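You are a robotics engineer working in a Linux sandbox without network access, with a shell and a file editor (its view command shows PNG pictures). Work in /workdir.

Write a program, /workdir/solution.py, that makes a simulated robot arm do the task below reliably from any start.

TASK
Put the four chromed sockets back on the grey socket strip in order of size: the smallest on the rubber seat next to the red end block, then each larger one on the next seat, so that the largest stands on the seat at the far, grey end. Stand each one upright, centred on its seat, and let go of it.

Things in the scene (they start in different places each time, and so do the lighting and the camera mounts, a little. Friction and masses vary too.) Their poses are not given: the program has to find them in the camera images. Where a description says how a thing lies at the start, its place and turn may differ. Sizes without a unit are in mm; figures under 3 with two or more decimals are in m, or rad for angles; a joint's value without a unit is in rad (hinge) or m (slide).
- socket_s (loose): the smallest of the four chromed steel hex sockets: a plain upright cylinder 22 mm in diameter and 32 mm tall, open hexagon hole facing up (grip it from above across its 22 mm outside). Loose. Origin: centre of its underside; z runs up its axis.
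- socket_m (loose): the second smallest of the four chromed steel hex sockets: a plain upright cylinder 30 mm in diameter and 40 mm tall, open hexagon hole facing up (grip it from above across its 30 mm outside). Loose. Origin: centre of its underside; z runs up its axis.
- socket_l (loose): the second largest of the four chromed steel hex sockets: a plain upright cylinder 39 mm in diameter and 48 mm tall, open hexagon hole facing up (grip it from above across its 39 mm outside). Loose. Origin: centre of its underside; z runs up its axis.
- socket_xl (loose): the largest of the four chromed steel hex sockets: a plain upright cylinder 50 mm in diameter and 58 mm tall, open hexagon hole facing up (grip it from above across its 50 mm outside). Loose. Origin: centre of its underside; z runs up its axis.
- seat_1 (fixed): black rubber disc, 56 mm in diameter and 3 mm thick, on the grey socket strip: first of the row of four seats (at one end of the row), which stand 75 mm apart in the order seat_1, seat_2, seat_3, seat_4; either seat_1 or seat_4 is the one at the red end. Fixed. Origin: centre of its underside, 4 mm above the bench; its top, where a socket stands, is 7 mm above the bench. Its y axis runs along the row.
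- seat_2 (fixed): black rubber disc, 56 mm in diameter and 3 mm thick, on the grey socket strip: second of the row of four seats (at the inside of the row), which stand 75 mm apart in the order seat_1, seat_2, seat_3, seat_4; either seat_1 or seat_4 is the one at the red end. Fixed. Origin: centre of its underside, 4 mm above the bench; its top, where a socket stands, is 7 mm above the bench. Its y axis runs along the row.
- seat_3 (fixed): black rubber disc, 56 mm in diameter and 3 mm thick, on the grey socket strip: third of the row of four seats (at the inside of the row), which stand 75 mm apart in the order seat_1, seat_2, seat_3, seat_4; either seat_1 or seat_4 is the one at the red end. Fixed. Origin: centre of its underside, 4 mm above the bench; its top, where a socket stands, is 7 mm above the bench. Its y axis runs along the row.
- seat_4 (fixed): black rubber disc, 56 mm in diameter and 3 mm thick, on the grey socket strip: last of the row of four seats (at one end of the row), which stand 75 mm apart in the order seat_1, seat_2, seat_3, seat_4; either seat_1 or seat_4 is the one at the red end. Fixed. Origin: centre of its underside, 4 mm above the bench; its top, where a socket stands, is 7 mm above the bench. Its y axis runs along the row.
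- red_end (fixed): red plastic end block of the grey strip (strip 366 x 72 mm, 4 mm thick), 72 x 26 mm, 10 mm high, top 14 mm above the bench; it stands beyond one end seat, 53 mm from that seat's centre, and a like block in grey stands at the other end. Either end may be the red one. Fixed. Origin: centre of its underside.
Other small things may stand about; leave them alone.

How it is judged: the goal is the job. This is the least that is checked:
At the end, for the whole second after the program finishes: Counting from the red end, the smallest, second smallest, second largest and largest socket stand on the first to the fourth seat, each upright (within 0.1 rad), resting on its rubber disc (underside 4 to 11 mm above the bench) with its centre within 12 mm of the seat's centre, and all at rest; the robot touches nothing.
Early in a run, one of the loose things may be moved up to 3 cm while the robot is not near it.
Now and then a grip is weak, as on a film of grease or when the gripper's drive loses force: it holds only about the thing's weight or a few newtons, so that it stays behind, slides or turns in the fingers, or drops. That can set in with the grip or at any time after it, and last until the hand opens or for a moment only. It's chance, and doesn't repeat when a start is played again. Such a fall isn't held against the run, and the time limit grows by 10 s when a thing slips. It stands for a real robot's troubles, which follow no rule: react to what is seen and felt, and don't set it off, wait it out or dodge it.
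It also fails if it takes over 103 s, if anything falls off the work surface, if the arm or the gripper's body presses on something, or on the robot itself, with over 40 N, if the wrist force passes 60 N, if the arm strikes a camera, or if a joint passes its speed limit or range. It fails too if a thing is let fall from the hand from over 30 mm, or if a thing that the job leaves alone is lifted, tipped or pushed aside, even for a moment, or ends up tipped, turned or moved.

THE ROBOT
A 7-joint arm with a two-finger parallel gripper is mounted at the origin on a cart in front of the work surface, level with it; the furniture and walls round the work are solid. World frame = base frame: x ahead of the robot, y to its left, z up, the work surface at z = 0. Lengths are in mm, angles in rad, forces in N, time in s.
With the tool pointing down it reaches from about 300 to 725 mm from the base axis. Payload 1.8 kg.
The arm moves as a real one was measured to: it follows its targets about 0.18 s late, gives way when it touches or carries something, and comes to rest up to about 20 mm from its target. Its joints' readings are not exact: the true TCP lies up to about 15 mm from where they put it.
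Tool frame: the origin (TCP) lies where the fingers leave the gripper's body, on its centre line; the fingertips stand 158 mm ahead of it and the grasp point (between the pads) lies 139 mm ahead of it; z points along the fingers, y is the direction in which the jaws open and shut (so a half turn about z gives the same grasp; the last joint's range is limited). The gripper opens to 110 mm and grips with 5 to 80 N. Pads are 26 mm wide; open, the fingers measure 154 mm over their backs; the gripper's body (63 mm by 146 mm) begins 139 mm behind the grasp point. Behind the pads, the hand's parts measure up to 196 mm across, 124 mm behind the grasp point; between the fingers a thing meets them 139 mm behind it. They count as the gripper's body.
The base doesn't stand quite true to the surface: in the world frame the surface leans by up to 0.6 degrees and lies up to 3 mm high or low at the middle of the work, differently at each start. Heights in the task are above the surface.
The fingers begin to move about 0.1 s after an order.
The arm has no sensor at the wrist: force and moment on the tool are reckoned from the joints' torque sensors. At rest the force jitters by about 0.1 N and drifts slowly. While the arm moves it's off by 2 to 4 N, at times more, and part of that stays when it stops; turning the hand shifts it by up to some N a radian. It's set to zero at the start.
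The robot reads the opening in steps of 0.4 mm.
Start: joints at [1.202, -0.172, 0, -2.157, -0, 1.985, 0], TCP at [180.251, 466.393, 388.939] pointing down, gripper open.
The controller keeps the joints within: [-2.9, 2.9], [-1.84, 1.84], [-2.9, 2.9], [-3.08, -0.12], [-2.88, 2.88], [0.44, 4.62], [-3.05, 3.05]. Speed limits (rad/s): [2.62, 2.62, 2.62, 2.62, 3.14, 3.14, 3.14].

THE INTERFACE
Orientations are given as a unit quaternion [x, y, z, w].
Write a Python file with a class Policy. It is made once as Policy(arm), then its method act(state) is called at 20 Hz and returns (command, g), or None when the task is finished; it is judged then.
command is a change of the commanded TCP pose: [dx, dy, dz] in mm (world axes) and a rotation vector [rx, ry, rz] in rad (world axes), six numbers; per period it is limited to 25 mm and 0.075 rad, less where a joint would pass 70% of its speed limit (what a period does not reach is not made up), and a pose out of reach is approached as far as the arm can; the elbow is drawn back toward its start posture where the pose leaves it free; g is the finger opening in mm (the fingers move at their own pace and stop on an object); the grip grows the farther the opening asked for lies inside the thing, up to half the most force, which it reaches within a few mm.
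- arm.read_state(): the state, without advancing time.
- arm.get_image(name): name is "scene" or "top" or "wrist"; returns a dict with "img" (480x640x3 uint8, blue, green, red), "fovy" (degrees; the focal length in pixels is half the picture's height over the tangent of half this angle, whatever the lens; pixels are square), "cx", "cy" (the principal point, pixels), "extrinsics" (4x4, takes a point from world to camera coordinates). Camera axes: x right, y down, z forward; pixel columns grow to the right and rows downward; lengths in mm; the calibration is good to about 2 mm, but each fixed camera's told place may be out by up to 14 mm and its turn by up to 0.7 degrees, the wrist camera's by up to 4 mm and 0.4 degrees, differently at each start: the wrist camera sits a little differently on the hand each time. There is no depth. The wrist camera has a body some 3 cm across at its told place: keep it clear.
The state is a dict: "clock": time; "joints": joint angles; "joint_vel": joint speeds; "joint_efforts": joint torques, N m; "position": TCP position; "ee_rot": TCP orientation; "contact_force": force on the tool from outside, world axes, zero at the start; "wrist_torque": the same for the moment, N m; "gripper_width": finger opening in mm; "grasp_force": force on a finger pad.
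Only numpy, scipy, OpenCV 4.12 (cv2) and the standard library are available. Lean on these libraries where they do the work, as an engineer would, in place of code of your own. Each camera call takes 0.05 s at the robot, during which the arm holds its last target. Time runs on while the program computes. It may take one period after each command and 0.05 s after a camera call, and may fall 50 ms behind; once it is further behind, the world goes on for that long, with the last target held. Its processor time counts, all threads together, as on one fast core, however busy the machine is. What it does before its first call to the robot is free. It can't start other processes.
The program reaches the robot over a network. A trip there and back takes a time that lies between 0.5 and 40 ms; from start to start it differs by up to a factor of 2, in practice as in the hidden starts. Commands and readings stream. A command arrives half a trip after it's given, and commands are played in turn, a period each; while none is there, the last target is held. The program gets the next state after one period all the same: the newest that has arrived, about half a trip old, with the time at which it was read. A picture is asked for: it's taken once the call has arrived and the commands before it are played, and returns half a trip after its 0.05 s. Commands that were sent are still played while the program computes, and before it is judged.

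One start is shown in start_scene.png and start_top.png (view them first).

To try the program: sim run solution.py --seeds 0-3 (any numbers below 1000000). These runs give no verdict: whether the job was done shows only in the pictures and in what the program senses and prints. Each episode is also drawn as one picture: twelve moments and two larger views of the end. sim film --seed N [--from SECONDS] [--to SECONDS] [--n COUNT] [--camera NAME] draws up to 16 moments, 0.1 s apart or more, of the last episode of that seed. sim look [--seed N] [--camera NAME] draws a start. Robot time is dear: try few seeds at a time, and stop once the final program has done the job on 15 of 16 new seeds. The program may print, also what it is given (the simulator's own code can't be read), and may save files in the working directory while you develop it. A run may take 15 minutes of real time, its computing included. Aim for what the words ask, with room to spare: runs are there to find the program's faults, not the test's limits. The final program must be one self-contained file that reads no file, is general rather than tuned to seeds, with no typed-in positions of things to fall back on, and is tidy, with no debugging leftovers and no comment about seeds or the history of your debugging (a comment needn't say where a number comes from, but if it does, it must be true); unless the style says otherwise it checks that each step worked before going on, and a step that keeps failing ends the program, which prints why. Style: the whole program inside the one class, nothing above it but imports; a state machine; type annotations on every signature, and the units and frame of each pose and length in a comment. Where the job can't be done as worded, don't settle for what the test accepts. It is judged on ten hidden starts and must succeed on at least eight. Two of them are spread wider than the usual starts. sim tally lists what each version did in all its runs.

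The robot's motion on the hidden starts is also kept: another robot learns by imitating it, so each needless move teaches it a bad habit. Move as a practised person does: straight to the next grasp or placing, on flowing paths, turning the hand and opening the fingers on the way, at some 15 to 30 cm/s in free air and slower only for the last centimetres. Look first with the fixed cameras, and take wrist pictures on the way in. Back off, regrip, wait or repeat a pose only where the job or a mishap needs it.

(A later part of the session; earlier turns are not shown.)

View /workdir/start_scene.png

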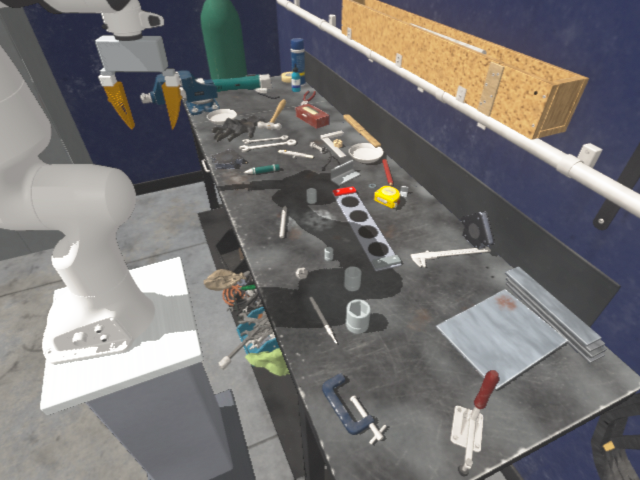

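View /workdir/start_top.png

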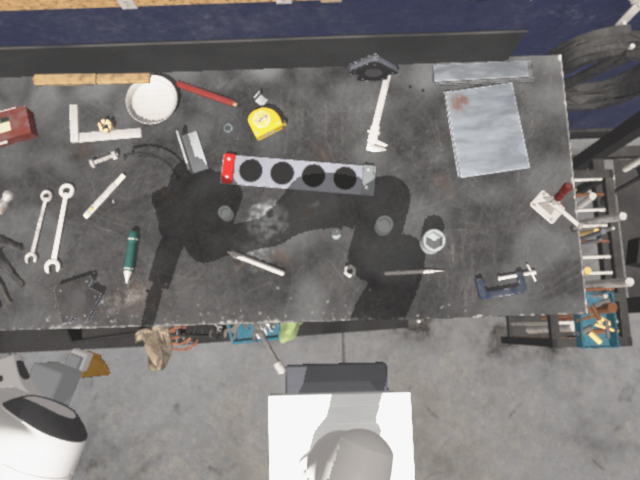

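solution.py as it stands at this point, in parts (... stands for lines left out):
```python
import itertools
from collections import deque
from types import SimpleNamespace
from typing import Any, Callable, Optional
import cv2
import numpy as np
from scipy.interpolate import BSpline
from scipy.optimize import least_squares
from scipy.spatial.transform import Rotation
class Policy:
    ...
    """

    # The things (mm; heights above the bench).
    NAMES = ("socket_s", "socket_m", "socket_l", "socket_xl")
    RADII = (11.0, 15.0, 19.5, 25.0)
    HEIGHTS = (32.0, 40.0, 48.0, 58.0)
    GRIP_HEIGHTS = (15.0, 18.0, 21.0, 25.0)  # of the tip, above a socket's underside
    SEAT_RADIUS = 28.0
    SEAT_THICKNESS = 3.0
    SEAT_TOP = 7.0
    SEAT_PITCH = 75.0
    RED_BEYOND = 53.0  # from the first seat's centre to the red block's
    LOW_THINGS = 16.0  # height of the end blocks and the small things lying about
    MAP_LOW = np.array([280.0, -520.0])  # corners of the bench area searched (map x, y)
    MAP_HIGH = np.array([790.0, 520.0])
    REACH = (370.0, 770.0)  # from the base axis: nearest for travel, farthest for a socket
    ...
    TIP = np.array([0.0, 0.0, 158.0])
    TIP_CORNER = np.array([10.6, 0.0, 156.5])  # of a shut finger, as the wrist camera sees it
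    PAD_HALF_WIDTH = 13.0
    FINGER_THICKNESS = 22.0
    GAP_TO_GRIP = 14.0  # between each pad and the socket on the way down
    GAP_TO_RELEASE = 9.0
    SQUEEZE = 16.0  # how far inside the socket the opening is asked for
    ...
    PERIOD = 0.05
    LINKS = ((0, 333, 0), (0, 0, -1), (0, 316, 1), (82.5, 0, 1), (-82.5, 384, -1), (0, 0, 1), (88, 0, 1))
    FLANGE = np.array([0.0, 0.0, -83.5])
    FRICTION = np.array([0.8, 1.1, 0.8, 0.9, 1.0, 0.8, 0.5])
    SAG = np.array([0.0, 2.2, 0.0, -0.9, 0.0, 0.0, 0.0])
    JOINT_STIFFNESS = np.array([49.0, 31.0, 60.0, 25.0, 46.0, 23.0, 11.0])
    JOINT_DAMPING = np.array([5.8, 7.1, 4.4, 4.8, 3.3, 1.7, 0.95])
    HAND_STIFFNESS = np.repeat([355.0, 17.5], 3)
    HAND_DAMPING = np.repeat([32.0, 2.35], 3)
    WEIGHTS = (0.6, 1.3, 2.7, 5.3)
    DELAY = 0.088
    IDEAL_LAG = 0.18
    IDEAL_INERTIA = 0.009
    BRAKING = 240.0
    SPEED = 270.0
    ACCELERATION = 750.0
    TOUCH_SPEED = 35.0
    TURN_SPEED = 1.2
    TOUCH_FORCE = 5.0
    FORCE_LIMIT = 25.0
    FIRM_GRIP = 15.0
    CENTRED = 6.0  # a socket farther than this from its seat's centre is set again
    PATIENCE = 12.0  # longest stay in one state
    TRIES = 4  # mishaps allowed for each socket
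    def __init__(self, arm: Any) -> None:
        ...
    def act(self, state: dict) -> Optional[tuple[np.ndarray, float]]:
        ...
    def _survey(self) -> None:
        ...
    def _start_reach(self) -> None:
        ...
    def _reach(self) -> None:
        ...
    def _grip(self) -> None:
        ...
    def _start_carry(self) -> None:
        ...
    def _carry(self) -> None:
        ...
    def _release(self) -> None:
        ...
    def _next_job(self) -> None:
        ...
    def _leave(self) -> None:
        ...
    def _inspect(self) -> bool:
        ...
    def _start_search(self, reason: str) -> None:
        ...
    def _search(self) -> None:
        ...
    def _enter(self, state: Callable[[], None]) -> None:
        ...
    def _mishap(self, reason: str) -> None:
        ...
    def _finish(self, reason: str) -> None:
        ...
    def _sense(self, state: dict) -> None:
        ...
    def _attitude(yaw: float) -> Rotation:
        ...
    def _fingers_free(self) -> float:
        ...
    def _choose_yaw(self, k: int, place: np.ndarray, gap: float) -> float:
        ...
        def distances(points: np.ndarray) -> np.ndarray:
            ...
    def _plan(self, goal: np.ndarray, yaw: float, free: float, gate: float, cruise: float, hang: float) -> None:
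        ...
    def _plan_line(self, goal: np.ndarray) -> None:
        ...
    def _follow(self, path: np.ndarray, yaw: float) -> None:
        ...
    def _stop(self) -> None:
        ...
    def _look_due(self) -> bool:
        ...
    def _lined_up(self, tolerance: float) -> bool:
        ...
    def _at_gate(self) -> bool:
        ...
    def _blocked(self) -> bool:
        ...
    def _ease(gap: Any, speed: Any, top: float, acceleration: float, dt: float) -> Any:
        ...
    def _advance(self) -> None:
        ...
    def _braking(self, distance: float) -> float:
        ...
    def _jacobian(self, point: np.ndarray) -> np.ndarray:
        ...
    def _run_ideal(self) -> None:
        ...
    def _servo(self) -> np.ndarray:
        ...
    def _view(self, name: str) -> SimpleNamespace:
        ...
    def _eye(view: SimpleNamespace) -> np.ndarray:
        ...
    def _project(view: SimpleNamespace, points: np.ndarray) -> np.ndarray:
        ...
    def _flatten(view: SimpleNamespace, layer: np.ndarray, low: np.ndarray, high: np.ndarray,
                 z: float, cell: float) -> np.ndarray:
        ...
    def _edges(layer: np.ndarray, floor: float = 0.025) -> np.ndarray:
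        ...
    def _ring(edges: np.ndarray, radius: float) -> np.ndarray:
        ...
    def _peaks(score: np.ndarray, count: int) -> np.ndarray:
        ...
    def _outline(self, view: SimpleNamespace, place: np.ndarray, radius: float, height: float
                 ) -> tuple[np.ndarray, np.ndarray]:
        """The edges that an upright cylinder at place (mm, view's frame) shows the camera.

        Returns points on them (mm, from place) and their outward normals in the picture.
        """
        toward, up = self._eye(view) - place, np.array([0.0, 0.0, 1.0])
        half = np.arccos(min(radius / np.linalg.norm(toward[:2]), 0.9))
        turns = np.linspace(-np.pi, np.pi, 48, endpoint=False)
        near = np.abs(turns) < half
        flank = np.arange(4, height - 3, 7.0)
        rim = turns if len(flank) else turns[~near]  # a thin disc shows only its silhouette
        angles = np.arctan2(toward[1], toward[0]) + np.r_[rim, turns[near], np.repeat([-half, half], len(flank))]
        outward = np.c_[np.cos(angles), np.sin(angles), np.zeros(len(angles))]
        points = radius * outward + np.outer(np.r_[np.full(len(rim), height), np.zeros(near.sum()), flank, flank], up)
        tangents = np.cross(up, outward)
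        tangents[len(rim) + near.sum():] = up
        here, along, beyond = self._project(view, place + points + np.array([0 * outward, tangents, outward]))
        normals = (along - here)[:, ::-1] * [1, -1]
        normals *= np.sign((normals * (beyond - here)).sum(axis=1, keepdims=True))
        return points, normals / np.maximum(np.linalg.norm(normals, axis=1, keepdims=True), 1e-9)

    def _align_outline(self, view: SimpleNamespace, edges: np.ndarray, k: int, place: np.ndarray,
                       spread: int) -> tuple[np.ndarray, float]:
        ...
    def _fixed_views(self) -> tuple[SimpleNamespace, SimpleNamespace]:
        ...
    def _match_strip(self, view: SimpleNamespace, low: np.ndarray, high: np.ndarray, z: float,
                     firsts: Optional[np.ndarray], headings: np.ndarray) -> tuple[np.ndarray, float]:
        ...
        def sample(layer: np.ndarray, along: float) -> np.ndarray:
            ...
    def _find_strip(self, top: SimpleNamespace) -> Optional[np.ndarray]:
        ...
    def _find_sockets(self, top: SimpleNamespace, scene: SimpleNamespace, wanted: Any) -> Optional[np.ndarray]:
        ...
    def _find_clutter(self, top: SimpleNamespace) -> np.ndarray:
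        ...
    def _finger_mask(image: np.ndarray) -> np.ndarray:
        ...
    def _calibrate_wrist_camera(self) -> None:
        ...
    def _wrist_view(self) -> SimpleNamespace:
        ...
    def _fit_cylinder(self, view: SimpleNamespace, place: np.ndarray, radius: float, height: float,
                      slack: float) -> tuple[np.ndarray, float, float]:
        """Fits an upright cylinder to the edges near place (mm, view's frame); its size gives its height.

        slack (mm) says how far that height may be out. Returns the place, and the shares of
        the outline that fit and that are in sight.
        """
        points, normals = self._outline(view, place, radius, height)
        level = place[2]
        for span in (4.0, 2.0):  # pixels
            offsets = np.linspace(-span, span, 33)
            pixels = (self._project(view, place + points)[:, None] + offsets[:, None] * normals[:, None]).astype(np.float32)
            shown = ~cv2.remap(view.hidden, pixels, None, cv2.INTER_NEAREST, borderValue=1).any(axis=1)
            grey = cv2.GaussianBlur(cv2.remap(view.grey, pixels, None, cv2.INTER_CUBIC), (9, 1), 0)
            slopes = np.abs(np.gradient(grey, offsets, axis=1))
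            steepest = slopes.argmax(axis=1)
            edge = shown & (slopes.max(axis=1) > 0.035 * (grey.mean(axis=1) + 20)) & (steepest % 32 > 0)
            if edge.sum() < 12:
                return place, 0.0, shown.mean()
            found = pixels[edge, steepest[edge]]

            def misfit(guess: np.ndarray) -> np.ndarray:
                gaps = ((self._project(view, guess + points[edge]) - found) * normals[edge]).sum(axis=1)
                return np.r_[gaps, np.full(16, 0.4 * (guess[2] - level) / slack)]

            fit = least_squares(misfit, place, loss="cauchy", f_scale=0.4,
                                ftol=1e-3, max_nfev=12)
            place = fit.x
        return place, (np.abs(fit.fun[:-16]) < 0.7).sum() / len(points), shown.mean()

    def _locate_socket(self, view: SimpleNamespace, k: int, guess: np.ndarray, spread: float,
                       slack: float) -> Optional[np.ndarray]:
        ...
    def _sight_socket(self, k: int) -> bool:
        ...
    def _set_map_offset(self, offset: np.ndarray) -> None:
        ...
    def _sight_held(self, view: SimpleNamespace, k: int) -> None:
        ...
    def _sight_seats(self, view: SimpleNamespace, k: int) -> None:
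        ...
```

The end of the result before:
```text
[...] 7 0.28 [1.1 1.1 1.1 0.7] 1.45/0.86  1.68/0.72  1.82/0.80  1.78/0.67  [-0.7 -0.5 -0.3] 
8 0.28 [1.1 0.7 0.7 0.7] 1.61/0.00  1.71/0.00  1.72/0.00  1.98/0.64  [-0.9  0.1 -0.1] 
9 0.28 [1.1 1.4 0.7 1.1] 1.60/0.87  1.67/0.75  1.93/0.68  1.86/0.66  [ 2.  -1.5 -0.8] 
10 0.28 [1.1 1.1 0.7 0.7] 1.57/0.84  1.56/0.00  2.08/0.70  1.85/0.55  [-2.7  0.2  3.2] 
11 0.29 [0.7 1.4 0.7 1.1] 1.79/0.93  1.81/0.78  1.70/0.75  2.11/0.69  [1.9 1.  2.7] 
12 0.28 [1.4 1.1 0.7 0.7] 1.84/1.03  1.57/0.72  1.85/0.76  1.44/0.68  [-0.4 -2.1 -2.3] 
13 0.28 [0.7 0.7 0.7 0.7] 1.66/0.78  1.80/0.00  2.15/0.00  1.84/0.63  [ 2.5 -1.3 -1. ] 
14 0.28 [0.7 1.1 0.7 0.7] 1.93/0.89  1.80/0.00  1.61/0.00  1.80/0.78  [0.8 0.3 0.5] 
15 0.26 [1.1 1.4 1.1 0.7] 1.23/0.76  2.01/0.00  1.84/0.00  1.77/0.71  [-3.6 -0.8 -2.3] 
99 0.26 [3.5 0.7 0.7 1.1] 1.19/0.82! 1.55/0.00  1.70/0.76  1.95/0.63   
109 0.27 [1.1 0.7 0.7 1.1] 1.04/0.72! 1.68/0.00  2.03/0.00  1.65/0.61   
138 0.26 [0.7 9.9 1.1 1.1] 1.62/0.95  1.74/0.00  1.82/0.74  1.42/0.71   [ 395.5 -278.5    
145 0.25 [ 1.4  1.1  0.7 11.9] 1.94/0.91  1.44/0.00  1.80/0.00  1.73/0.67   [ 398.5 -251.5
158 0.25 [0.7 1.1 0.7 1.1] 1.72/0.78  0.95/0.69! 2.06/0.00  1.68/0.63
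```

```bash
cd /workdir; python3 - <<'E'
s=open('solution.py').read()
s=s.replace("""            slopes = np.abs(np.gradient(grey, offsets, axis=1))
""","""            slopes = np.gradient(grey, offsets, axis=1)
            slopes = np.maximum(slopes * rising, -slopes)
""")
s=s.replace("""        level = place[2]
""","""        level = place[2]
        rising = np.where((points[:, 2:] == height) & (radius < self.SEAT_RADIUS), 0.25, 1.0)  # a rim is mostly bright
""")
s=s.replace("SEAT_RADIUS = 28.0","SEAT_RADIUS = 27.6")
open('solution.py','w').write(s)
E
export OMP_NUM_THREADS=1; python3 dev/replay.py data/id_1.pkl data/id_2.pkl | sed 's/ a0\.[0-9]*//g'
```

```text
data/id_1.pkl
  2.3 _reach 0 166 [443.5  11.    0. ] [461.7 -18.4  -4.6] 0.65/1.00 16ms
  2.6 _reach 0 101 [459.8 -10.8   6. ] [460.  -19.5  -8.7] 0.43/0.56 12ms
  2.9 _reach 0  59 [459.  -11.9   5.8] [456.1 -17.7  -8.2] 0.44/0.84 12ms
  4.7 _carry 0 214 [  0.   0. 139.] [  2.9   0.2 147.6] 0.45/0.58 | 0.44/0.46 0.52/0.73 0.00/0.25 0.00/0.00 11.3 18ms
  5.2 _carry 0 111 [  4.6  -0.3 142.8] [  3.4   0.3 145.5] 0.36/0.58 | 0.60/1.00 0.65/1.00 0.52/1.00 0.12/0.69 6.3 24ms
  5.6 _carry 0  55 [  4.6  -0.3 142.8] [  2.7   0.2 148.6] 0.47/0.56 | 0.96/1.00 0.79/0.85 0.38/0.62 0.25/1.00 12.7 22ms
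  6.9 _reach 0 336 [643.3  40.7   8.7] [642.8  31.7   2.1] 0.55/0.95 11ms
  7.8 _search 0   0 [643.3  40.7   8.7] [643.9  31.3   8.2] 0.83/1.00 11ms
  7.9 _reach 0 110 [644.3  31.9  10.7] [644.1  31.2   9.1] 0.82/1.00 10ms
  8.1 _reach 0 100 [644.5  31.9  11.7] [644.3  31.6   9.9] 0.83/1.00 11ms
  8.4 _reach 0  54 [644.6  32.2  12.3] [644.3  32.4  10.3] 0.70/1.00 11ms
  9.9 _carry 0  51 [  0.    0.  138.3] [ -1.1   0.9 145.8] 0.30/0.42 0.38/0.43 | 0.56/0.56 0.00/0.12 0.23/0.71 0.00/0.12 13.0 21ms
 11.6 _reach 0 368 [642.3  41.1   9. ] [648.3  35.4  10.5] 0.69/1.00 11ms
 12.5 _search 0   1 [648.2  35.3   9.9] [648.4  32.2   8.6] 0.84/1.00 11ms
 12.6 _reach 0 106 [648.7  32.8  10.8] [648.7  32.4  10. ] 0.84/1.00 11ms
 12.8 _reach 0 102 [649.1  33.   12.2] [648.9  32.7  10.3] 0.78/1.00 11ms
 13.1 _reach 0  60 [649.3  33.3  12.6] [648.4  33.    9. ] 0.81/1.00 12ms
 14.6 _carry 0  45 [  0.    0.  131.5] [  6.7   0.2 134.3] 0.48/0.56 | 0.60/0.62 0.00/0.06 0.21/0.75 0.00/0.25 11.9 16ms
 15.9 _reach 0 343 [641.9  41.2   8.7] [639.8  41.2  11.8] 0.71/0.94 11ms
 16.6 _reach 1 167 [ 507.4 -172.3    1.7] [ 503.7 -176.     2.3] 0.31/0.42 13ms
 16.9 _reach 1 102 [ 507.4 -172.3    1.7] [ 504.6 -174.2    3.7] 0.35/0.58 11ms
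 17.2 _reach 1  60 [ 507.4 -172.3    1.7] [ 501.  -174.7   -6.6] 0.56/1.00 11ms
 21.7 _carry 1 221 [  0.    0.  136.6] [  0.    0.  136.6] | 0.00/0.00 0.00/0.00 0.21/0.29 0.60/0.71 8.7 15ms
 22.2 _carry 1 106 [  0.    0.  136.6] [  0.    0.  136.6] | 0.52/0.58 0.94/1.00 0.92/1.00 0.81/1.00 11.4 18ms
 22.5 _carry 1  59 [  0.    0.  136.6] [  0.    0.  136.6] | 0.98/1.00 1.00/1.00 0.90/1.00 0.79/1.00 11.7 18ms
 24.1 _reach 1 482 [643.2 -34.3   8.1] [630.4 -40.4   4.3] 0.61/1.00 14ms
 25.0 _search 1   1 [631.7 -39.1   8. ] [631.1 -42.2   3.2] 0.59/1.00 12ms
 25.2 _search 1  -0 [631.7 -39.1   8. ] [632.1 -41.8   7.3] 0.70/1.00 11ms
 25.3 _search 1  -0 [631.7 -39.1   8. ] [631.8 -42.2   4.9] 0.67/1.00 11ms
 25.4 _search 1  -0 [631.7 -39.1   8. ] [631.7 -42.1   5.1] 0.71/1.00 10ms
data/id_2.pkl
  3.3 _reach 0 168 [ 472. -268.    0.] [ 462.  -287.    -6.3] 0.72/1.00 13ms
  3.6 _reach 0 103 [ 463.  -279.8    4.9] [ 461.2 -283.1   -0.1] 0.73/1.00 10ms
  3.9 _reach 0  61 [ 462.2 -281.     5. ] [ 459.  -284.1   -7.2] 0.62/0.95 10ms
  5.7 _carry 0 466 [  0.   0. 135.] [  1.6   0.3 138.7] 0.39/0.51 | 0.00/0.00 0.00/0.00 0.00/0.00 0.00/0.21 11.9 12ms
  7.1 _carry 0 107 [  0.   0. 135.] [ -0.4   0.3 145.4] 0.48/0.52 | 0.69/1.00 0.85/1.00 0.48/0.58 0.54/0.60 9.9 21ms
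  7.5 _carry 0  52 [  0.4   0.  143.4] [ -0.2   0.4 145. ] 0.49/0.53 | 0.83/1.00 0.46/0.52 0.46/0.46 0.35/0.81 11.7 21ms
  8.7 _reach 0 632 [612.2 142.5   7.4] [616.7 140.7  12.8] 0.87/1.00 10ms
 10.5 _reach 1 162 [ 489.7 -372.5    0.4] [ 483.3 -380.3   -1.8] 0.35/0.48 10ms
 10.9 _reach 1  97 [ 489.7 -372.5    0.4] [ 480.1 -381.5  -12.1] 0.32/0.35 10ms
 11.2 _reach 1  56 [ 489.7 -372.5    0.4] [ 482.  -377.1   -3.3] 0.72/1.00 11ms
 12.5 _carry 1 488 [  0.    0.  143.3] [  0.8   0.5 145.8] 0.35/0.59 | 0.00/0.00 0.00/0.00 0.00/0.00 0.00/0.00 7.4 9ms
 14.0 _carry 1 115 [  2.1  -0.2 142.8] [  0.8  -0.  147.4] 0.41/0.62 | 0.65/1.00 0.88/1.00 0.90/1.00 0.48/0.54 8.3 19ms
 14.3 _carry 1  57 [  1.2  -0.  146.2] [  0.4   0.2 148.3] 0.41/0.62 | 0.73/1.00 0.90/1.00 0.48/0.50 0.35/0.54 9.9 22ms
 16.3 _reach 1 329 [592.9  69.5   5.5] [589.8  58.4  -0.6] 0.51/0.94 11ms
 17.2 _search 1   0 [592.   58.9   5. ] [594.8  62.9  11.3] 0.75/0.99 10ms
 17.3 _reach 1 111 [593.9  63.    6.9] [594.9  62.4  11.1] 0.68/1.00 11ms
 17.5 _reach 1 102 [594.4  62.5   8.3] [594.8  62.4  10.6] 0.71/1.00 10ms
 17.9 _reach 1  55 [594.8  62.5  10.1] [595.2  63.6  11.6] 0.80/1.00 10ms
 19.5 _carry 1  49 [  0.    0.  134.7] [  6.4   0.4 135.9] 0.47/0.66 | 0.75/1.00 0.54/0.56 0.38/0.38 0.31/0.75 13.0 25ms
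 21.1 _reach 1 353 [592.3  69.3   7.4] [604.2  70.   12.1] 0.84/1.00 11ms
 22.0 _search 1   1 [604.1  70.1  12. ] [604.8  67.2  12.6] 0.80/1.00 10ms
 22.2 _reach 1 101 [604.7  67.3  12.6] [604.8  67.2  11.7] 0.76/1.00 11ms
 22.6 _reach 1  56 [604.9  67.3  12.7] [605.1  68.1  11.9] 0.76/1.00 10ms
 24.0 _carry 1  50 [  0.    0.  130.5] [  9.5  -0.1 131.3] 0.43/0.70 | 0.90/1.00 0.60/0.65 0.31/0.31 0.48/0.83 10.5 22ms
 25.3 _reach 1 328 [592.3  69.3   7.4] [590.7  68.4   7.1] 0.71/1.00 9ms
 26.0 _reach 2 167 [504.4 275.1   0.4] [516.7 301.5   2.6] 0.69/1.00 10ms
 26.3 _reach 2 102 [515.4 303.5  -0.9] [516.6 302.9   0.5] 0.58/1.00 10ms
 26.6 _reach 2  60 [516.2 303.3  -1.1] [517.  302.5   3.1] 0.68/0.99 10ms
 33.5 _search 2   1 [516.8 302.6   2.2] [536.3 299.8   5.5] 0.86/1.00 10ms
 33.6 _reach 2 125 [536.4 299.8   5.5] [536.6 299.9   6.1] 0.82/1.00 11ms
 33.9 _reach 2  99 [536.6 299.9   6. ] [537.  300.    6.2] 0.81/1.00 11ms
 34.2 _reach 2  58 [537.1 300.1   6.8] [536.4 299.3   5.6] 0.71/1.00 10ms
 35.9 _carry 2 350 [  0.    0.  126.5] [  2.7   0.2 126.5] 0.38/0.60 | 0.56/0.56 0.00/0.00 0.00/0.00 0.00/0.00 7.4 12ms
 36.9 _carry 2 112 [  1.2  -0.2 129.4] [  0.9   0.  130.8] 0.38/0.63 | 0.79/1.00 0.71/1.00 0.92/1.00 0.40/1.00 9.0 21ms
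 37.3 _carry 2  55 [  0.6   0.1 131.4] [  1.5  -0.1 129.2] 0.37/0.63 | 0.52/1.00 0.79/1.00 0.56/0.62 0.60/0.65 8.7 21ms
 43.5 _reach 2 418 [574.5  -7.    5.8] [577.1 -10.2  10. ] 0.53/0.93 10ms
 44.6 _reach 3 169 [386.3 204.1  -1.2] [389.1 207.3   0.5] 0.47/0.49 11ms
 44.9 _reach 3 103 [388.1 207.8  -1.3] [389.7 209.    3.7] 0.54/0.79 11ms
 45.2 _reach 3  62 [388.7 209.5   0.7] [390.2 208.8   3.8] 0.80/1.00 11ms
 47.4 _carry 3 395 [  0.   0. 121.] [ 12.1  -0.  119.5] 0.45/0.80 | 0.00/0.00 0.00/0.00 0.00/0.00 0.00/0.00 5.8 11ms
 48.5 _carry 3 104 [  9.8   0.3 123.4] [  9.7   0.  123.8] 0.41/0.78 | 0.44/0.48 0.65/1.00 0.62/1.00 0.92/1.00 8.8 23ms
 48.9 _carry 3  58 [  9.8   0.1 123.7] [  9.8   0.1 123.7] 0.36/0.80 0.36/0.80 | 0.29/0.67 0.40/1.00 0.67/1.00 0.58/0.60 9.8 25ms
 50.3 _leave 3  78 [556.4 -79.8   5. ] [558.3 -83.5   7.6] 0.67/1.00 11ms
spacing 75.09846772978094 0.3437457004958275 4
```

```bash
cd /workdir; cat > dev/zoom.py <<'E'
import sys,pickle,numpy as np,cv2;sys.path.insert(0,'.')
from solution import Policy
class A:
    def read_state(s): return s.st
    def get_image(s,n): return s.shot
ims=[]
for f,ts in (('data/id_1.pkl',[(2.3,0),(2.9,0),(17.2,1),(7.9,0)]),('data/id_2.pkl',[(3.3,0),(3.9,0),(11.2,1),(21.1,1)])):
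    d=pickle.load(open(f,'rb'));a=A();a.st=d['log'][0]['st'];p=Policy(a);p.camera_shift=d['shift']
    for t,k in ts:
        pic=min(d['pics'],key=lambda q:abs(q['clock']-t));a.shot=pic['shot'];v=p._wrist_view();c=p._locate_socket(v,k,pic['sockets'][k],48,50)
        pts,n=p._outline(v,c,p.RADII[k],p.HEIGHTS[k]);u=p._project(v,c+pts);o=(u.mean(0)-40).astype(int)
        im=cv2.resize(np.clip(v.image[o[1]:o[1]+80,o[0]:o[0]+80]*1.,0,255).astype('u1'),None,fx=6,fy=6,interpolation=cv2.INTER_CUBIC)
        for q in (u-o+.5)*6-.5: cv2.circle(im,tuple(q.round().astype(int).tolist()),1,(0,255,0),-1)
        cv2.putText(im,'%.1f'%c[2],(5,20),0,.7,(0,255,255));ims.append(im)
cv2.imwrite('dev/a.png',np.vstack([np.hstack(ims[:4]),np.hstack(ims[4:])]))
E
python3 dev/zoom.py
```

View /workdir/dev/a.png

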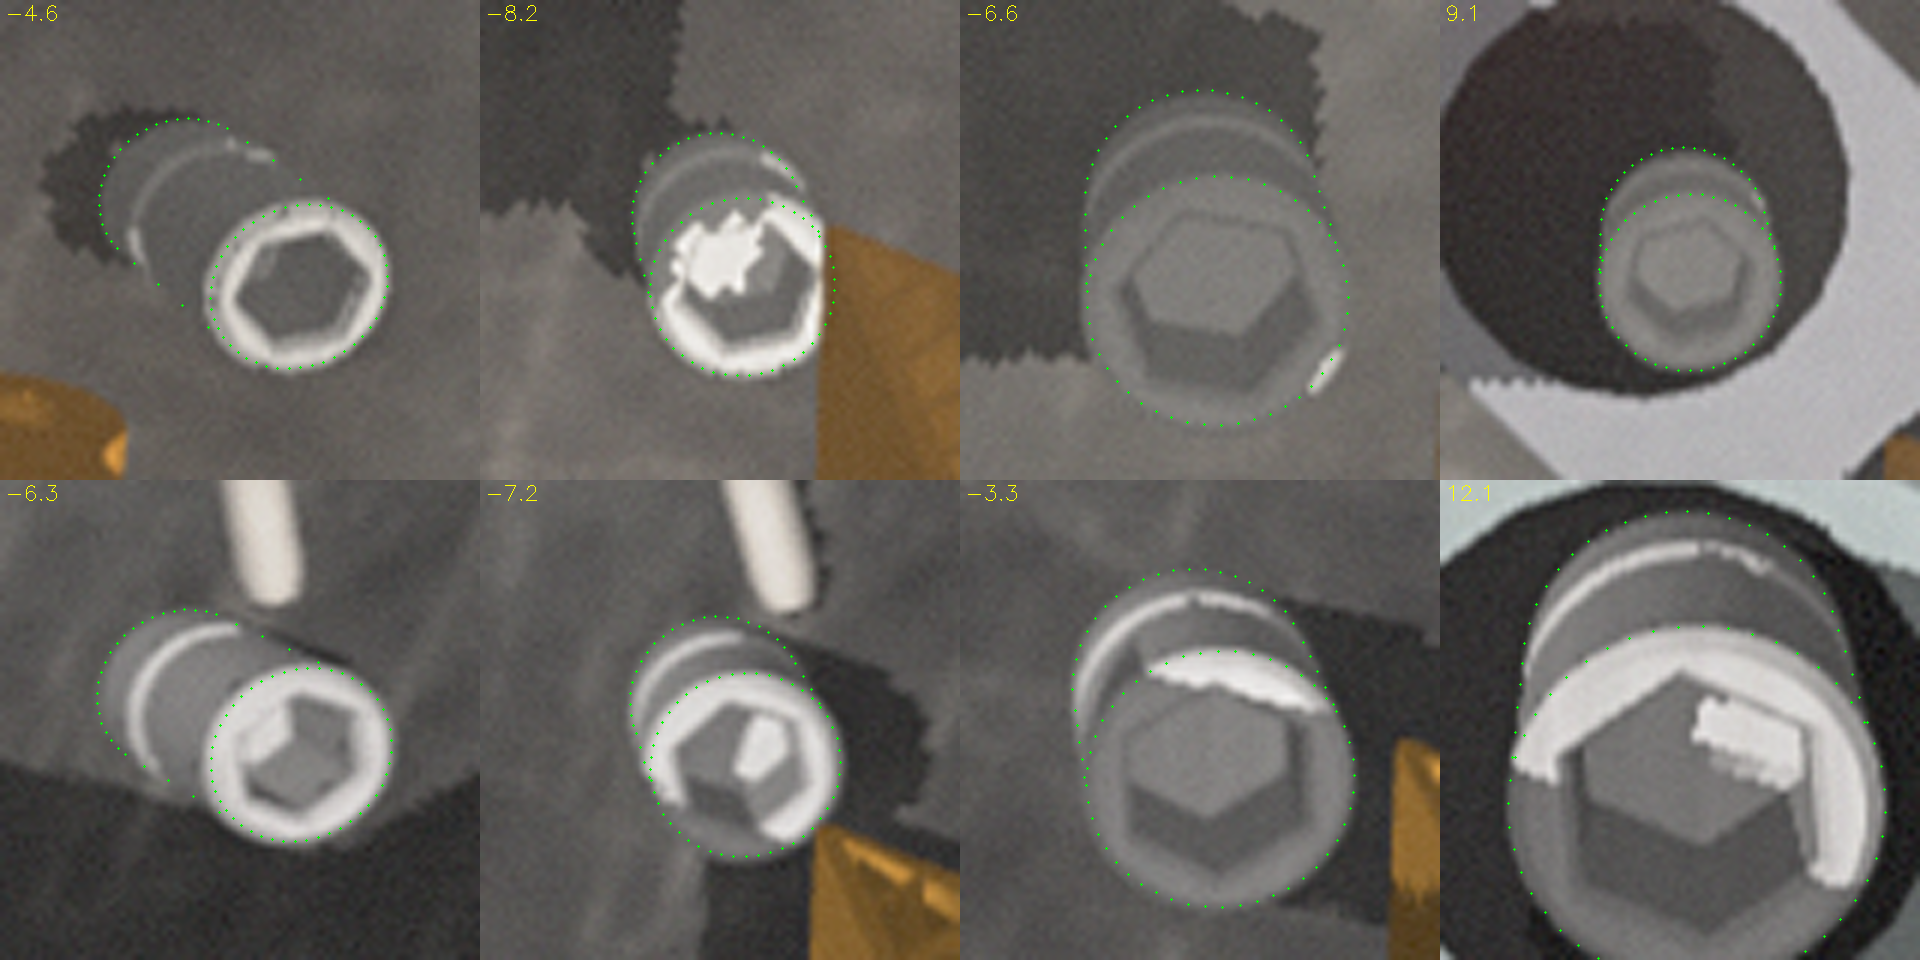

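```bash
cd /workdir; python3 - <<'E'
s=open('solution.py').read()
s=s.replace("np.r_[np.full(len(rim), height), np.zeros(near.sum()), flank, flank]","np.r_[np.full(len(rim), height - chamfer), np.full(near.sum(), chamfer), flank, flank]")
s=s.replace("        rim = turns if len(flank) else turns[~near]  # a thin disc shows only its silhouette\n","        rim, chamfer = (turns, self.CHAMFER) if len(flank) else (turns[~near], 0.0)  # of a seat, only the silhouette\n")
s=s.replace("(points[:, 2:] == height) & (radius < self.SEAT_RADIUS)","(points[:, 2:] == height - self.CHAMFER)")
s=s.replace("    SEAT_RADIUS =","    CHAMFER = 1.0\n    SEAT_RADIUS =")
open('solution.py','w').write(s)
E
export OMP_NUM_THREADS=1; for c in 0.7 1.0 1.3 1.6; do sed -i "s/    CHAMFER = .*/    CHAMFER = $c/" solution.py;  python3 dev/replay.py data/id_1.pkl data/id_2.pkl | grep -v -e data -e spac | sed -E 's/^(.{20}).*\[.*\] \[.* (-?[0-9.]+) *\].*/\1 \2/' | cut -c1-30 > /tmp/c$c; done; paste /tmp/c0.7 <(cut -c21- /tmp/c1.0) <(cut -c21- /tmp/c1.3) <(cut -c21- /tmp/c1.6)
```

```text
  2.3 _reach 0 166 [443.5  11.	443.5  11.	443.5  11.	443.5  11.
  2.6 _reach 0 101 [459.8 -10.	459.8 -10.	459.8 -10.	459.8 -10.
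  2.9 _reach 0  59 [459.  -11.	459.  -11.	459.  -11.	459.  -11.
  4.7 _carry 0 214 [  0.   0. 	  0.   0. 	  0.   0. 	  0.   0. 
  5.2 _carry 0 111 [  4.6  -0.	  4.6  -0.	  4.6  -0.	  4.6  -0.
  5.6 _carry 0  55 [  4.6  -0.	  4.6  -0.	  4.6  -0.	  4.6  -0.
  6.9 _reach 0 336 [643.3  40.	643.3  40.	643.3  40.	643.3  40.
  7.8 _search 0   0  9.4	 10.1	 10.9	 11.4
  7.9 _reach 0 110 [644.3  31.	644.3  31.	644.3  31.	644.3  31.
  8.1 _reach 0 100 [644.5  31.	644.5  31.	644.5  31.	644.5  31.
  8.4 _reach 0  54 [644.6  32.	644.6  32.	644.6  32.	644.6  32.
  9.9 _carry 0  51 [  0.    0.	  0.    0.	  0.    0.	  0.    0.
 11.6 _reach 0 368 [642.3  41.	642.3  41.	642.3  41.	642.3  41.
 12.5 _search 0   1  10.	 10.8	 11.3	 12.2
 12.6 _reach 0 106 [648.7  32.	648.7  32.	648.7  32.	648.7  32.
 12.8 _reach 0 102 [649.1  33.	649.1  33.	649.1  33.	649.1  33.
 13.1 _reach 0  60 [649.3  33.	649.3  33.	649.3  33.	649.3  33.
 14.6 _carry 0  45 [  0.    0.	  0.    0.	  0.    0.	  0.    0.
 15.9 _reach 0 343 [641.9  41.	641.9  41.	641.9  41.	641.9  41.
 16.6 _reach 1 167 [ 507.4 -17	 507.4 -17	 507.4 -17	 507.4 -17
 16.9 _reach 1 102 [ 507.4 -17	 507.4 -17	 507.4 -17	 507.4 -17
 17.2 _reach 1  60 [ 507.4 -17	 507.4 -17	 507.4 -17	 507.4 -17
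 21.7 _carry 1 221 [  0.    0.	  0.    0.	  0.    0.	  0.    0.
 22.2 _carry 1 106 [  0.    0.	  0.    0.	  0.    0.	  0.    0.
 22.5 _carry 1  59 [  0.    0.	  0.    0.	  0.    0.	  0.    0.
 24.1 _reach 1 482 [643.2 -34.	643.2 -34.	643.2 -34.	643.2 -34.
 25.0 _search 1   1  5.	 5.6	 6.4	 7.
 25.2 _search 1  -0  8.2	 8.6	 9.2	 9.7
 25.3 _search 1  -0  6.3	 7.	 7.6	 8.9
 25.4 _search 1  -0  6.5	 7.1	 7.9	 8.7
  3.3 _reach 0 168 [ 472. -268	 472. -268	 472. -268	 472. -268
  3.6 _reach 0 103 [ 463.  -27	 463.  -27	 463.  -27	 463.  -27
  3.9 _reach 0  61 [ 462.2 -28	 462.2 -28	 462.2 -28	 462.2 -28
  5.7 _carry 0 466 [  0.   0. 	  0.   0. 	  0.   0. 	  0.   0. 
  7.1 _carry 0 107 [  0.   0. 	  0.   0. 	  0.   0. 	  0.   0. 
  7.5 _carry 0  52 [  0.4   0.	  0.4   0.	  0.4   0.	  0.4   0.
  8.7 _reach 0 632 [612.2 142.	612.2 142.	612.2 142.	612.2 142.
 10.5 _reach 1 162 [ 489.7 -37	 489.7 -37	 489.7 -37	 489.7 -37
 10.9 _reach 1  97 [ 489.7 -37	 489.7 -37	 489.7 -37	 489.7 -37
 11.2 _reach 1  56 [ 489.7 -37	 489.7 -37	 489.7 -37	 489.7 -37
 12.5 _carry 1 488 [  0.    0.	  0.    0.	  0.    0.	  0.    0.
 14.0 _carry 1 115 [  2.1  -0.	  2.1  -0.	  2.1  -0.	  2.1  -0.
 14.3 _carry 1  57 [  1.2  -0.	  1.2  -0.	  1.2  -0.	  1.2  -0.
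 16.3 _reach 1 329 [592.9  69.	592.9  69.	592.9  69.	592.9  69.
 17.2 _search 1   0  11.8	 11.7	 12.2	 12.1
 17.3 _reach 1 111 [593.9  63.	593.9  63.	593.9  63.	593.9  63.
 17.5 _reach 1 102 [594.4  62.	594.4  62.	594.4  62.	594.4  62.
 17.9 _reach 1  55 [594.8  62.	594.8  62.	594.8  62.	594.8  62.
 19.5 _carry 1  49 [  0.    0.	  0.    0.	  0.    0.	  0.    0.
 21.1 _reach 1 353 [592.3  69.	592.3  69.	592.3  69.	592.3  69.
 22.0 _search 1   1  13.6	 13.8	 14.2	 14.2
 22.2 _reach 1 101 [604.7  67.	604.7  67.	604.7  67.	604.7  67.
 22.6 _reach 1  56 [604.9  67.	604.9  67.	604.9  67.	604.9  67.
 24.0 _carry 1  50 [  0.    0.	  0.    0.	  0.    0.	  0.    0.
 25.3 _reach 1 328 [592.3  69.	592.3  69.	592.3  69.	592.3  69.
 26.0 _reach 2 167 [504.4 275.	504.4 275.	504.4 275.	504.4 275.
 26.3 _reach 2 102 [515.4 303.	515.4 303.	515.4 303.	515.4 303.
 26.6 _reach 2  60 [516.2 303.	516.2 303.	516.2 303.	516.2 303.
 33.5 _search 2   1  6.8	 6.9	 7.3	 7.6
 33.6 _reach 2 125 [536.4 299.	536.4 299.	536.4 299.	536.4 299.
 33.9 _reach 2  99 [536.6 299.	536.6 299.	536.6 299.	536.6 299.
 34.2 _reach 2  58 [537.1 300.	537.1 300.	537.1 300.	537.1 300.
 35.9 _carry 2 350 [  0.    0.	  0.    0.	  0.    0.	  0.    0.
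 36.9 _carry 2 112 [  1.2  -0.	  1.2  -0.	  1.2  -0.	  1.2  -0.
 37.3 _carry 2  55 [  0.6   0.	  0.6   0.	  0.6   0.	  0.6   0.
 43.5 _reach 2 418 [574.5  -7.	574.5  -7.	574.5  -7.	574.5  -7.
 44.6 _reach 3 169 [386.3 204.	386.3 204.	386.3 204.	386.3 204.
 44.9 _reach 3 103 [388.1 207.	388.1 207.	388.1 207.	388.1 207.
 45.2 _reach 3  62 [388.7 209.	388.7 209.	388.7 209.	388.7 209.
 47.4 _carry 3 395 [  0.   0. 	  0.   0. 	  0.   0. 	  0.   0. 
 48.5 _carry 3 104 [  9.8   0.	  9.8   0.	  9.8   0.	  9.8   0.
 48.9 _carry 3  58 [  9.8   0.	  9.8   0.	  9.8   0.	  9.8   0.
 50.3 _leave 3  78 [556.4 -79.	556.4 -79.	556.4 -79.	556.4 -79.
```

```bash
cd /workdir; export OMP_NUM_THREADS=1; for c in 0.7 1.0 1.3 1.6; do sed -i "s/    CHAMFER = .*/    CHAMFER = $c/" solution.py;  python3 dev/replay.py data/id_1.pkl data/id_2.pkl | grep -v -e data -e spac | python3 -c "
import sys,re
for l in sys.stdin:
    m=re.findall(r'\[(.*?)\]',l);print((l[:20] if '$c'=='0.7' else '')+'%7s'%(m[1].split()[2] if len(m)>1 else '-'))" > /tmp/c$c; done; paste /tmp/c0.7 /tmp/c1.0 /tmp/c1.3 /tmp/c1.6 | pr -2 -t -w 140
```

```text
  2.3 _reach 0 166 [	2.5	    4.2	    5.9	    7.4		       10.5 _reach 1 162 [    6.3	  9.3	 11.4	 14.6
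  2.6 _reach 0 101 [   -2.7	    1.2	    3.5	    5.7		       10.9 _reach 1  97 [   -2.3	    -	  5.3	  6.5
  2.9 _reach 0	59 [   -5.4	   -0.6	   -0.9	    3.7		       11.2 _reach 1  56 [   -1.7	 -0.7	  1.1	  1.7
  4.7 _carry 0 214 [  145.8	  144.4	  143.2	  141.4		       12.5 _carry 1 488 [  144.5	143.9	143.8	143.5
  5.2 _carry 0 111 [  144.3	  143.7	  143.2	  142.7		       14.0 _carry 1 115 [  147.7	146.1	146.4	145.8
  5.6 _carry 0	55 [  146.6	  146.1	  145.5	  144.9		       14.3 _carry 1  57 [  147.7	 147.	146.6	146.1
  6.9 _reach 0 336 [	4.1	   11.8	   12.1	   13.4		       16.3 _reach 1 329 [    -0.	  0.2	  0.3	  0.4
  7.8 _search 0	  0	9.4	   10.1	   10.9	   11.4		       17.2 _search 1	0    11.8	 11.7	 12.2	 12.1
  7.9 _reach 0 110 [   10.2	   10.9	   11.8	   12.2		       17.3 _reach 1 111 [   11.8	 12.1	 12.4	 12.8
  8.1 _reach 0 100 [	11.	   11.7	   12.4	   13.2		       17.5 _reach 1 102 [   11.5	 11.6	 11.9	 12.1
  8.4 _reach 0	54 [   10.4	   10.9	   11.4	   12.3		       17.9 _reach 1  55 [   12.5	 12.4	 12.4	 12.6
  9.9 _carry 0	51 [  142.6	  141.4	  140.1	  140.5		       19.5 _carry 1  49 [  134.9	134.5	133.8	 133.
 11.6 _reach 0 368 [   11.4	   11.7	   12.3	    13.		       21.1 _reach 1 353 [   13.3	 13.7	  14.	 14.4
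 12.5 _search 0	  1	10.	   10.8	   11.3	   12.2		       22.0 _search 1	1    13.6	 13.8	 14.2	 14.2
 12.6 _reach 0 106 [   11.4	   11.8	    12.	   13.4		       22.2 _reach 1 101 [   12.3	 12.6	 12.8	  13.
 12.8 _reach 0 102 [   11.3	   12.1	   12.6	   13.5		       22.6 _reach 1  56 [   12.5	 12.7	 13.1	 13.2
 13.1 _reach 0	60 [   10.1	    11.	   11.6	   12.4		       24.0 _carry 1  50 [   131.	130.9	130.8	130.7
 14.6 _carry 0	45 [  132.3	  131.5	  130.6	  129.7		       25.3 _reach 1 328 [    8.6	  8.9	  9.3	  9.5
 15.9 _reach 0 343 [   12.1	   12.9	   13.3	   13.9		       26.0 _reach 2 167 [   -0.3	  0.3	   1.	  1.5
 16.6 _reach 1 167 [	  -	      -	    5.3	      -		       26.3 _reach 2 102 [   -6.6	 -5.5	  -5.	 -4.4
 16.9 _reach 1 102 [	6.2	    7.8	   11.1	   11.9		       26.6 _reach 2  60 [    3.8	  3.6	  3.9	  4.2
 17.2 _reach 1	60 [   -4.1	   -2.6	   -2.2	   -0.9		       33.5 _search 2	1     6.8	  6.9	  7.3	  7.6
 21.7 _carry 1 221 [  136.6	  136.6	  136.6	  136.6		       33.6 _reach 2 125 [    6.6	  7.2	  7.3	  8.2
 22.2 _carry 1 106 [  136.6	  136.6	  136.6	  136.6		       33.9 _reach 2  99 [    7.3	  7.6	  7.8	  8.2
 22.5 _carry 1	59 [  136.6	  136.6	  136.6	  136.6		       34.2 _reach 2  58 [    5.7	  6.4	   6.	  6.8
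 24.1 _reach 1 482 [	6.8	    7.9	    9.1	   10.2		       35.9 _carry 2 350 [  124.9	124.1	123.5	127.9
 25.0 _search 1	  1	 5.	    5.6	    6.4	     7.		       36.9 _carry 2 112 [  130.4	130.3	130.2	130.3
 25.2 _search 1	 -0	8.2	    8.6	    9.2	    9.7		       37.3 _carry 2  55 [  129.6	129.3	129.4	129.3
 25.3 _search 1	 -0	6.3	     7.	    7.6	    8.9		       43.5 _reach 2 418 [   11.1	 11.6	 11.3	 12.1
 25.4 _search 1	 -0	6.5	    7.1	    7.9	    8.7		       44.6 _reach 3 169 [    4.3	  5.4	  6.9	  9.7
  3.3 _reach 0 168 [   -0.5	    1.2	    3.7	    5.7		       44.9 _reach 3 103 [    8.6	  9.9	  11.	 11.1
  3.6 _reach 0 103 [	2.1	    3.9	    5.3	    5.6		       45.2 _reach 3  62 [    4.7	  4.9	  5.2	  5.4
  3.9 _reach 0	61 [   -6.6	    -3.	   -3.5	   -3.1		       47.4 _carry 3 395 [  118.9	120.9	 121.	 122.
  5.7 _carry 0 466 [  137.9	  136.9	  136.7	   135.		       48.5 _carry 3 104 [  123.4	123.4	123.4	122.1
  7.1 _carry 0 107 [  142.2	  139.8	  138.9	  137.9		       48.9 _carry 3  58 [  123.7	123.7	123.7	123.7
  7.5 _carry 0	52 [  143.4	  142.8	  142.9	  142.9		       50.3 _leave 3  78 [    8.4	  8.8	   9.	  9.4
  8.7 _reach 0 632 [   14.3	   14.9	   15.5	   15.9
```

```bash
cd /workdir; sed -i "s/    CHAMFER = .*/    CHAMFER = 1.3/" solution.py; cat > dev/tex.py <<'E'
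import sys,pickle,time,numpy as np,cv2;sys.path.insert(0,'.')
from solution import Policy
np.set_printoptions(precision=1,suppress=True,linewidth=200)
class A:
    def read_state(s): return s.st
    def get_image(s,n): return s.shot
cell=2.5
def detail(flat): return np.tanh(G*(cv2.GaussianBlur(flat,(0,0),.8)-cv2.blur(flat,(13,13))))
G=float(sys.argv[1])
for f in sys.argv[2:]:
    d=pickle.load(open(f,'rb'));a=A();a.st=d['log'][0]['st'];p=Policy(a);p.camera_shift=d['shift'];a.shot=d['pics'][0]['shot'];top=p._view('top');print(f)
    for pic in d['pics']:
        if pic['name']!='wrist' or pic['state']=='_survey':continue
        a.shot=pic['shot'];v=p._wrist_view();t=time.process_time();c=p._eye(v)[:2];lo,hi=c-200,c+200
        m=cv2.erode(p._flatten(v,cv2.copyMakeBorder(255-v.hidden[2:-2,2:-2],2,2,2,2,0,value=0),lo,hi,0,cell),np.ones((5,5),'u1'))>250
        W=detail(p._flatten(v,cv2.GaussianBlur(v.log,(0,0),1.8),lo,hi,0,cell))*m;T=detail(p._flatten(top,top.log,lo-50,hi+50,0,cell))
        r=cv2.matchTemplate(T,W,cv2.TM_CCORR);o=np.array(cv2.minMaxLoc(r)[3]);T=T[o[1]:o[1]+160,o[0]:o[0]+160]*m
        u=lambda x:(128+127*x).astype('u1');g=np.mgrid[4:160:8,4:160:8].reshape(2,-1).T;g=g[cv2.erode(m.astype('u1'),np.ones((7,7),'u1'))[g[:,1],g[:,0]]>0].astype('f4')
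        q,ok,_=cv2.calcOpticalFlowPyrLK(u(T),u(W),g,None,winSize=(13,13),maxLevel=1)
        M,inl=cv2.estimateAffinePartial2D(q,g,ransacReprojThreshold=.5);s=np.hypot(*M[0,:2]);e=p._eye(v)
        at=M@np.r_[(pic['sockets'][pic['job']][:2]-lo)/cell,1]
        print('%5.1f'%pic['clock'],pic['state'],pic['job'],'%3.0f'%pic['left'],e,50-o*cell,'z %.1f'%(e[2]*(1-s)),inl.sum(),len(g),'%.0fms'%(1e3*(time.process_time()-t)))
E
python3 dev/tex.py 12 data/id_1.pkl data/id_2.pkl | pr -2 -t -w 190
```

```text
data/id_1.pkl										       data/id_2.pkl
  2.3 _reach 0 166 [409.9 198.4 345.1] [ 15.  -22.5] z 7.5 73 220 6ms			       	 3.3 _reach 0 168 [493.3 -93.9 345.9] [ -7.5 -15. ] z 0.5 117 222 4ms
  2.6 _reach 0 101 [451.7 141.7 334.6] [ 15. -25.] z 8.6 78 210 4ms			       	 3.6 _reach 0 103 [ 516.  -161.3  334.7] [-10. -15.] z 2.0 120 212 4ms
  2.9 _reach 0	59 [490.4  77.4 332.1] [ 17.5 -27.5] z 7.8 87 208 4ms			       	 3.9 _reach 0  61 [ 524.4 -224.2  328.4] [-12.5 -15. ] z 2.3 98 207 4ms
  4.7 _carry 0 214 [512.3  55.3 260.1] [ 17.5 -27.5] z 7.7 45 131 4ms			       	 5.7 _carry 0 466 [ 539.3 -252.6  262.9] [-12.5 -12.5] z 2.4 78 140 4ms
  5.2 _carry 0 111 [562.   67.9 314.3] [ 17.5 -27.5] z 7.8 81 177 3ms			       	 7.1 _carry 0 107 [641.6  68.8 294.8] [-10.  -12.5] z 8.0 83 170 4ms
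  5.6 _carry 0	55 [639.4  90.6 298.6] [ 15. -30.] z 6.5 74 157 4ms			       	 7.5 _carry 0  52 [665.3 128.3 297.1] [-10. -15.] z 3.9 70 173 4ms
  6.9 _reach 1 336 [684.7 100.5 257.8] [ 15.  -27.5] z 8.0 61 115 3ms			       	 8.7 _reach 1 632 [686.3 170.  252.7] [-10.  -12.5] z 5.7 59 127 4ms
  7.8 _search 0	  0 [691.3  96.9 356. ] [ 15. -30.] z 6.9 92 205 4ms			        10.5 _reach 1 162 [ 592.  -212.8  333.1] [-12.5 -15. ] z 3.7 90 213 4ms
  7.9 _reach 0 110 [687.2  91.4 362. ] [ 15.  -32.5] z 5.0 78 208 4ms			        10.9 _reach 1  97 [ 578.4 -282.6  331.5] [-12.5 -15. ] z 2.3 89 212 4ms
  8.1 _reach 0 100 [682.3  89.7 347. ] [ 15. -30.] z 7.3 80 196 4ms			        11.2 _reach 1  56 [ 566.5 -331.7  326.7] [-15. -15.] z 1.1 86 211 4ms
  8.4 _reach 0	54 [687.5 101.4 312.6] [ 15. -30.] z 7.1 75 173 4ms			        12.5 _carry 1 488 [ 562.4 -349.7  256.6] [-15.	-12.5] z 1.2 55 143 4ms
  9.9 _carry 0	51 [692.2  95.	247.5] [ 15.  -27.5] z 6.5 49 112 3ms			        14.0 _carry 1 115 [630.5 -21.6 303.5] [-10.  -12.5] z 7.4 88 186 4ms
 11.6 _reach 1 368 [700.1  93.4 253.1] [ 15.  -27.5] z 6.8 54 112 3ms			        14.3 _carry 1  57 [650.6  38.9 302.8] [-10.  -12.5] z 6.1 73 185 4ms
 12.5 _search 0	  1 [702.5  89.7 362.1] [ 15.  -32.5] z 7.4 82 209 4ms			        16.3 _reach 2 329 [663.1  72.6 266.2] [-10.  -12.5] z 4.3 59 149 4ms
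 12.6 _reach 0 106 [698.5  90.2 360.5] [ 15.  -32.5] z 9.2 88 210 3ms			        17.2 _search 1	 0 [668.5  75.3 347.7] [-10. -15.] z 5.6 95 226 4ms
 12.8 _reach 0 102 [694.6  91.	345.4] [ 15. -30.] z 8.2 78 195 4ms			        17.3 _reach 1 111 [663.2  78.2 360. ] [-10. -15.] z 3.3 102 227 4ms
 13.1 _reach 0	60 [699.9  91.5 320.9] [ 15. -30.] z 8.8 68 179 4ms			        17.5 _reach 1 102 [657.6  78.7 351.1] [-10. -15.] z 4.3 91 221 4ms
 14.6 _carry 0	45 [700.1  89.3 242. ] [ 15.  -27.5] z 6.0 43 109 4ms			        17.9 _reach 1  55 [660.1  72.3 308.1] [-10. -15.] z 6.7 69 192 4ms
 15.9 _reach 1 343 [680.   88.5 245.6] [ 15.  -27.5] z 6.0 53 111 4ms			        19.5 _carry 1  49 [665.7  87.3 250.6] [-10.  -12.5] z 6.4 52 135 4ms
 16.6 _reach 1 167 [641.1  -8.6 331. ] [ 15. -30.] z 6.5 68 207 4ms			        21.1 _reach 2 353 [671.3  96.1 257.1] [-10.  -12.5] z 7.4 56 138 4ms
 16.9 _reach 1 102 [606.4 -64.3 331.4] [ 12.5 -30. ] z 6.9 69 209 4ms			        22.0 _search 1	 1 [674.1  95.7 360.6] [-10. -15.] z 5.4 97 224 4ms
 17.2 _reach 1	60 [ 579.7 -110.1  329.6] [ 12.5 -32.5] z 9.1 69 208 4ms		        22.2 _reach 1 101 [669.1  95.2 358.5] [-10. -15.] z 3.1 99 225 4ms
 21.7 _carry 1 221 [ 568.8 -144.9  256. ] [ 15.	 -32.5] z 8.2 63 126 4ms		        22.6 _reach 1  56 [669.5  95.2 321.2] [-10. -15.] z 6.3 75 201 4ms
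 22.2 _carry 1 106 [618.5 -68.2 300.8] [ 15.  -32.5] z 7.1 55 170 4ms			        24.0 _carry 1  50 [673.5  95.7 248.1] [-10.  -12.5] z 6.1 52 132 4ms
 22.5 _carry 1	59 [670.4 -33.1 293.5] [ 12.5 -30. ] z 10.6 51 164 4ms			        25.3 _reach 2 328 [650.2  94.2 256.6] [-10.  -12.5] z 8.4 57 140 3ms
 24.1 _reach 2 482 [711.9   7.6 254.4] [ 12.5 -30. ] z 7.6 45 128 4ms			        26.0 _reach 2 167 [617.3 171.  341.6] [ -7.5 -15. ] z 4.6 96 221 4ms
 25.0 _search 1	  1 [714.8   6.9 354.4] [ 12.5 -32.5] z 5.5 73 220 4ms			        26.3 _reach 2 102 [595.3 237.  340.1] [ -7.5 -15. ] z 5.0 101 220 4ms
 25.2 _search 1	 -0 [710.5   8.	 358.7] [ 12.5 -32.5] z 7.6 79 225 4ms			        26.6 _reach 2  60 [589.1 301.7 337.9] [ -5.  -12.5] z 4.2 106 218 4ms
 25.3 _search 1	 -0 [706.8   8.6 348.5] [ 15.  -32.5] z 7.5 83 216 4ms			        33.5 _search 2	 1 [569.2 330.3 357.5] [ -5.  -12.5] z 4.8 117 229 4ms
 25.4 _search 1	 -0 [705.4   8.3 337.7] [ 15.  -32.5] z 5.3 74 207 4ms
Traceback (most recent call last):
  File "/workdir/dev/tex.py", line 17, in <module>
    r=cv2.matchTemplate(T,W,cv2.TM_CCORR);o=np.array(cv2.minMaxLoc(r)[3]);T=T[o[1]:o[1]+160,o[0]:o[0]+160]*m
                                                                            ~~~~~~~~~~~~~~~~~~~~~~~~~~~~~~^~
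ValueError: operands could not be broadcast together with shapes (160,160) (159,160)
```

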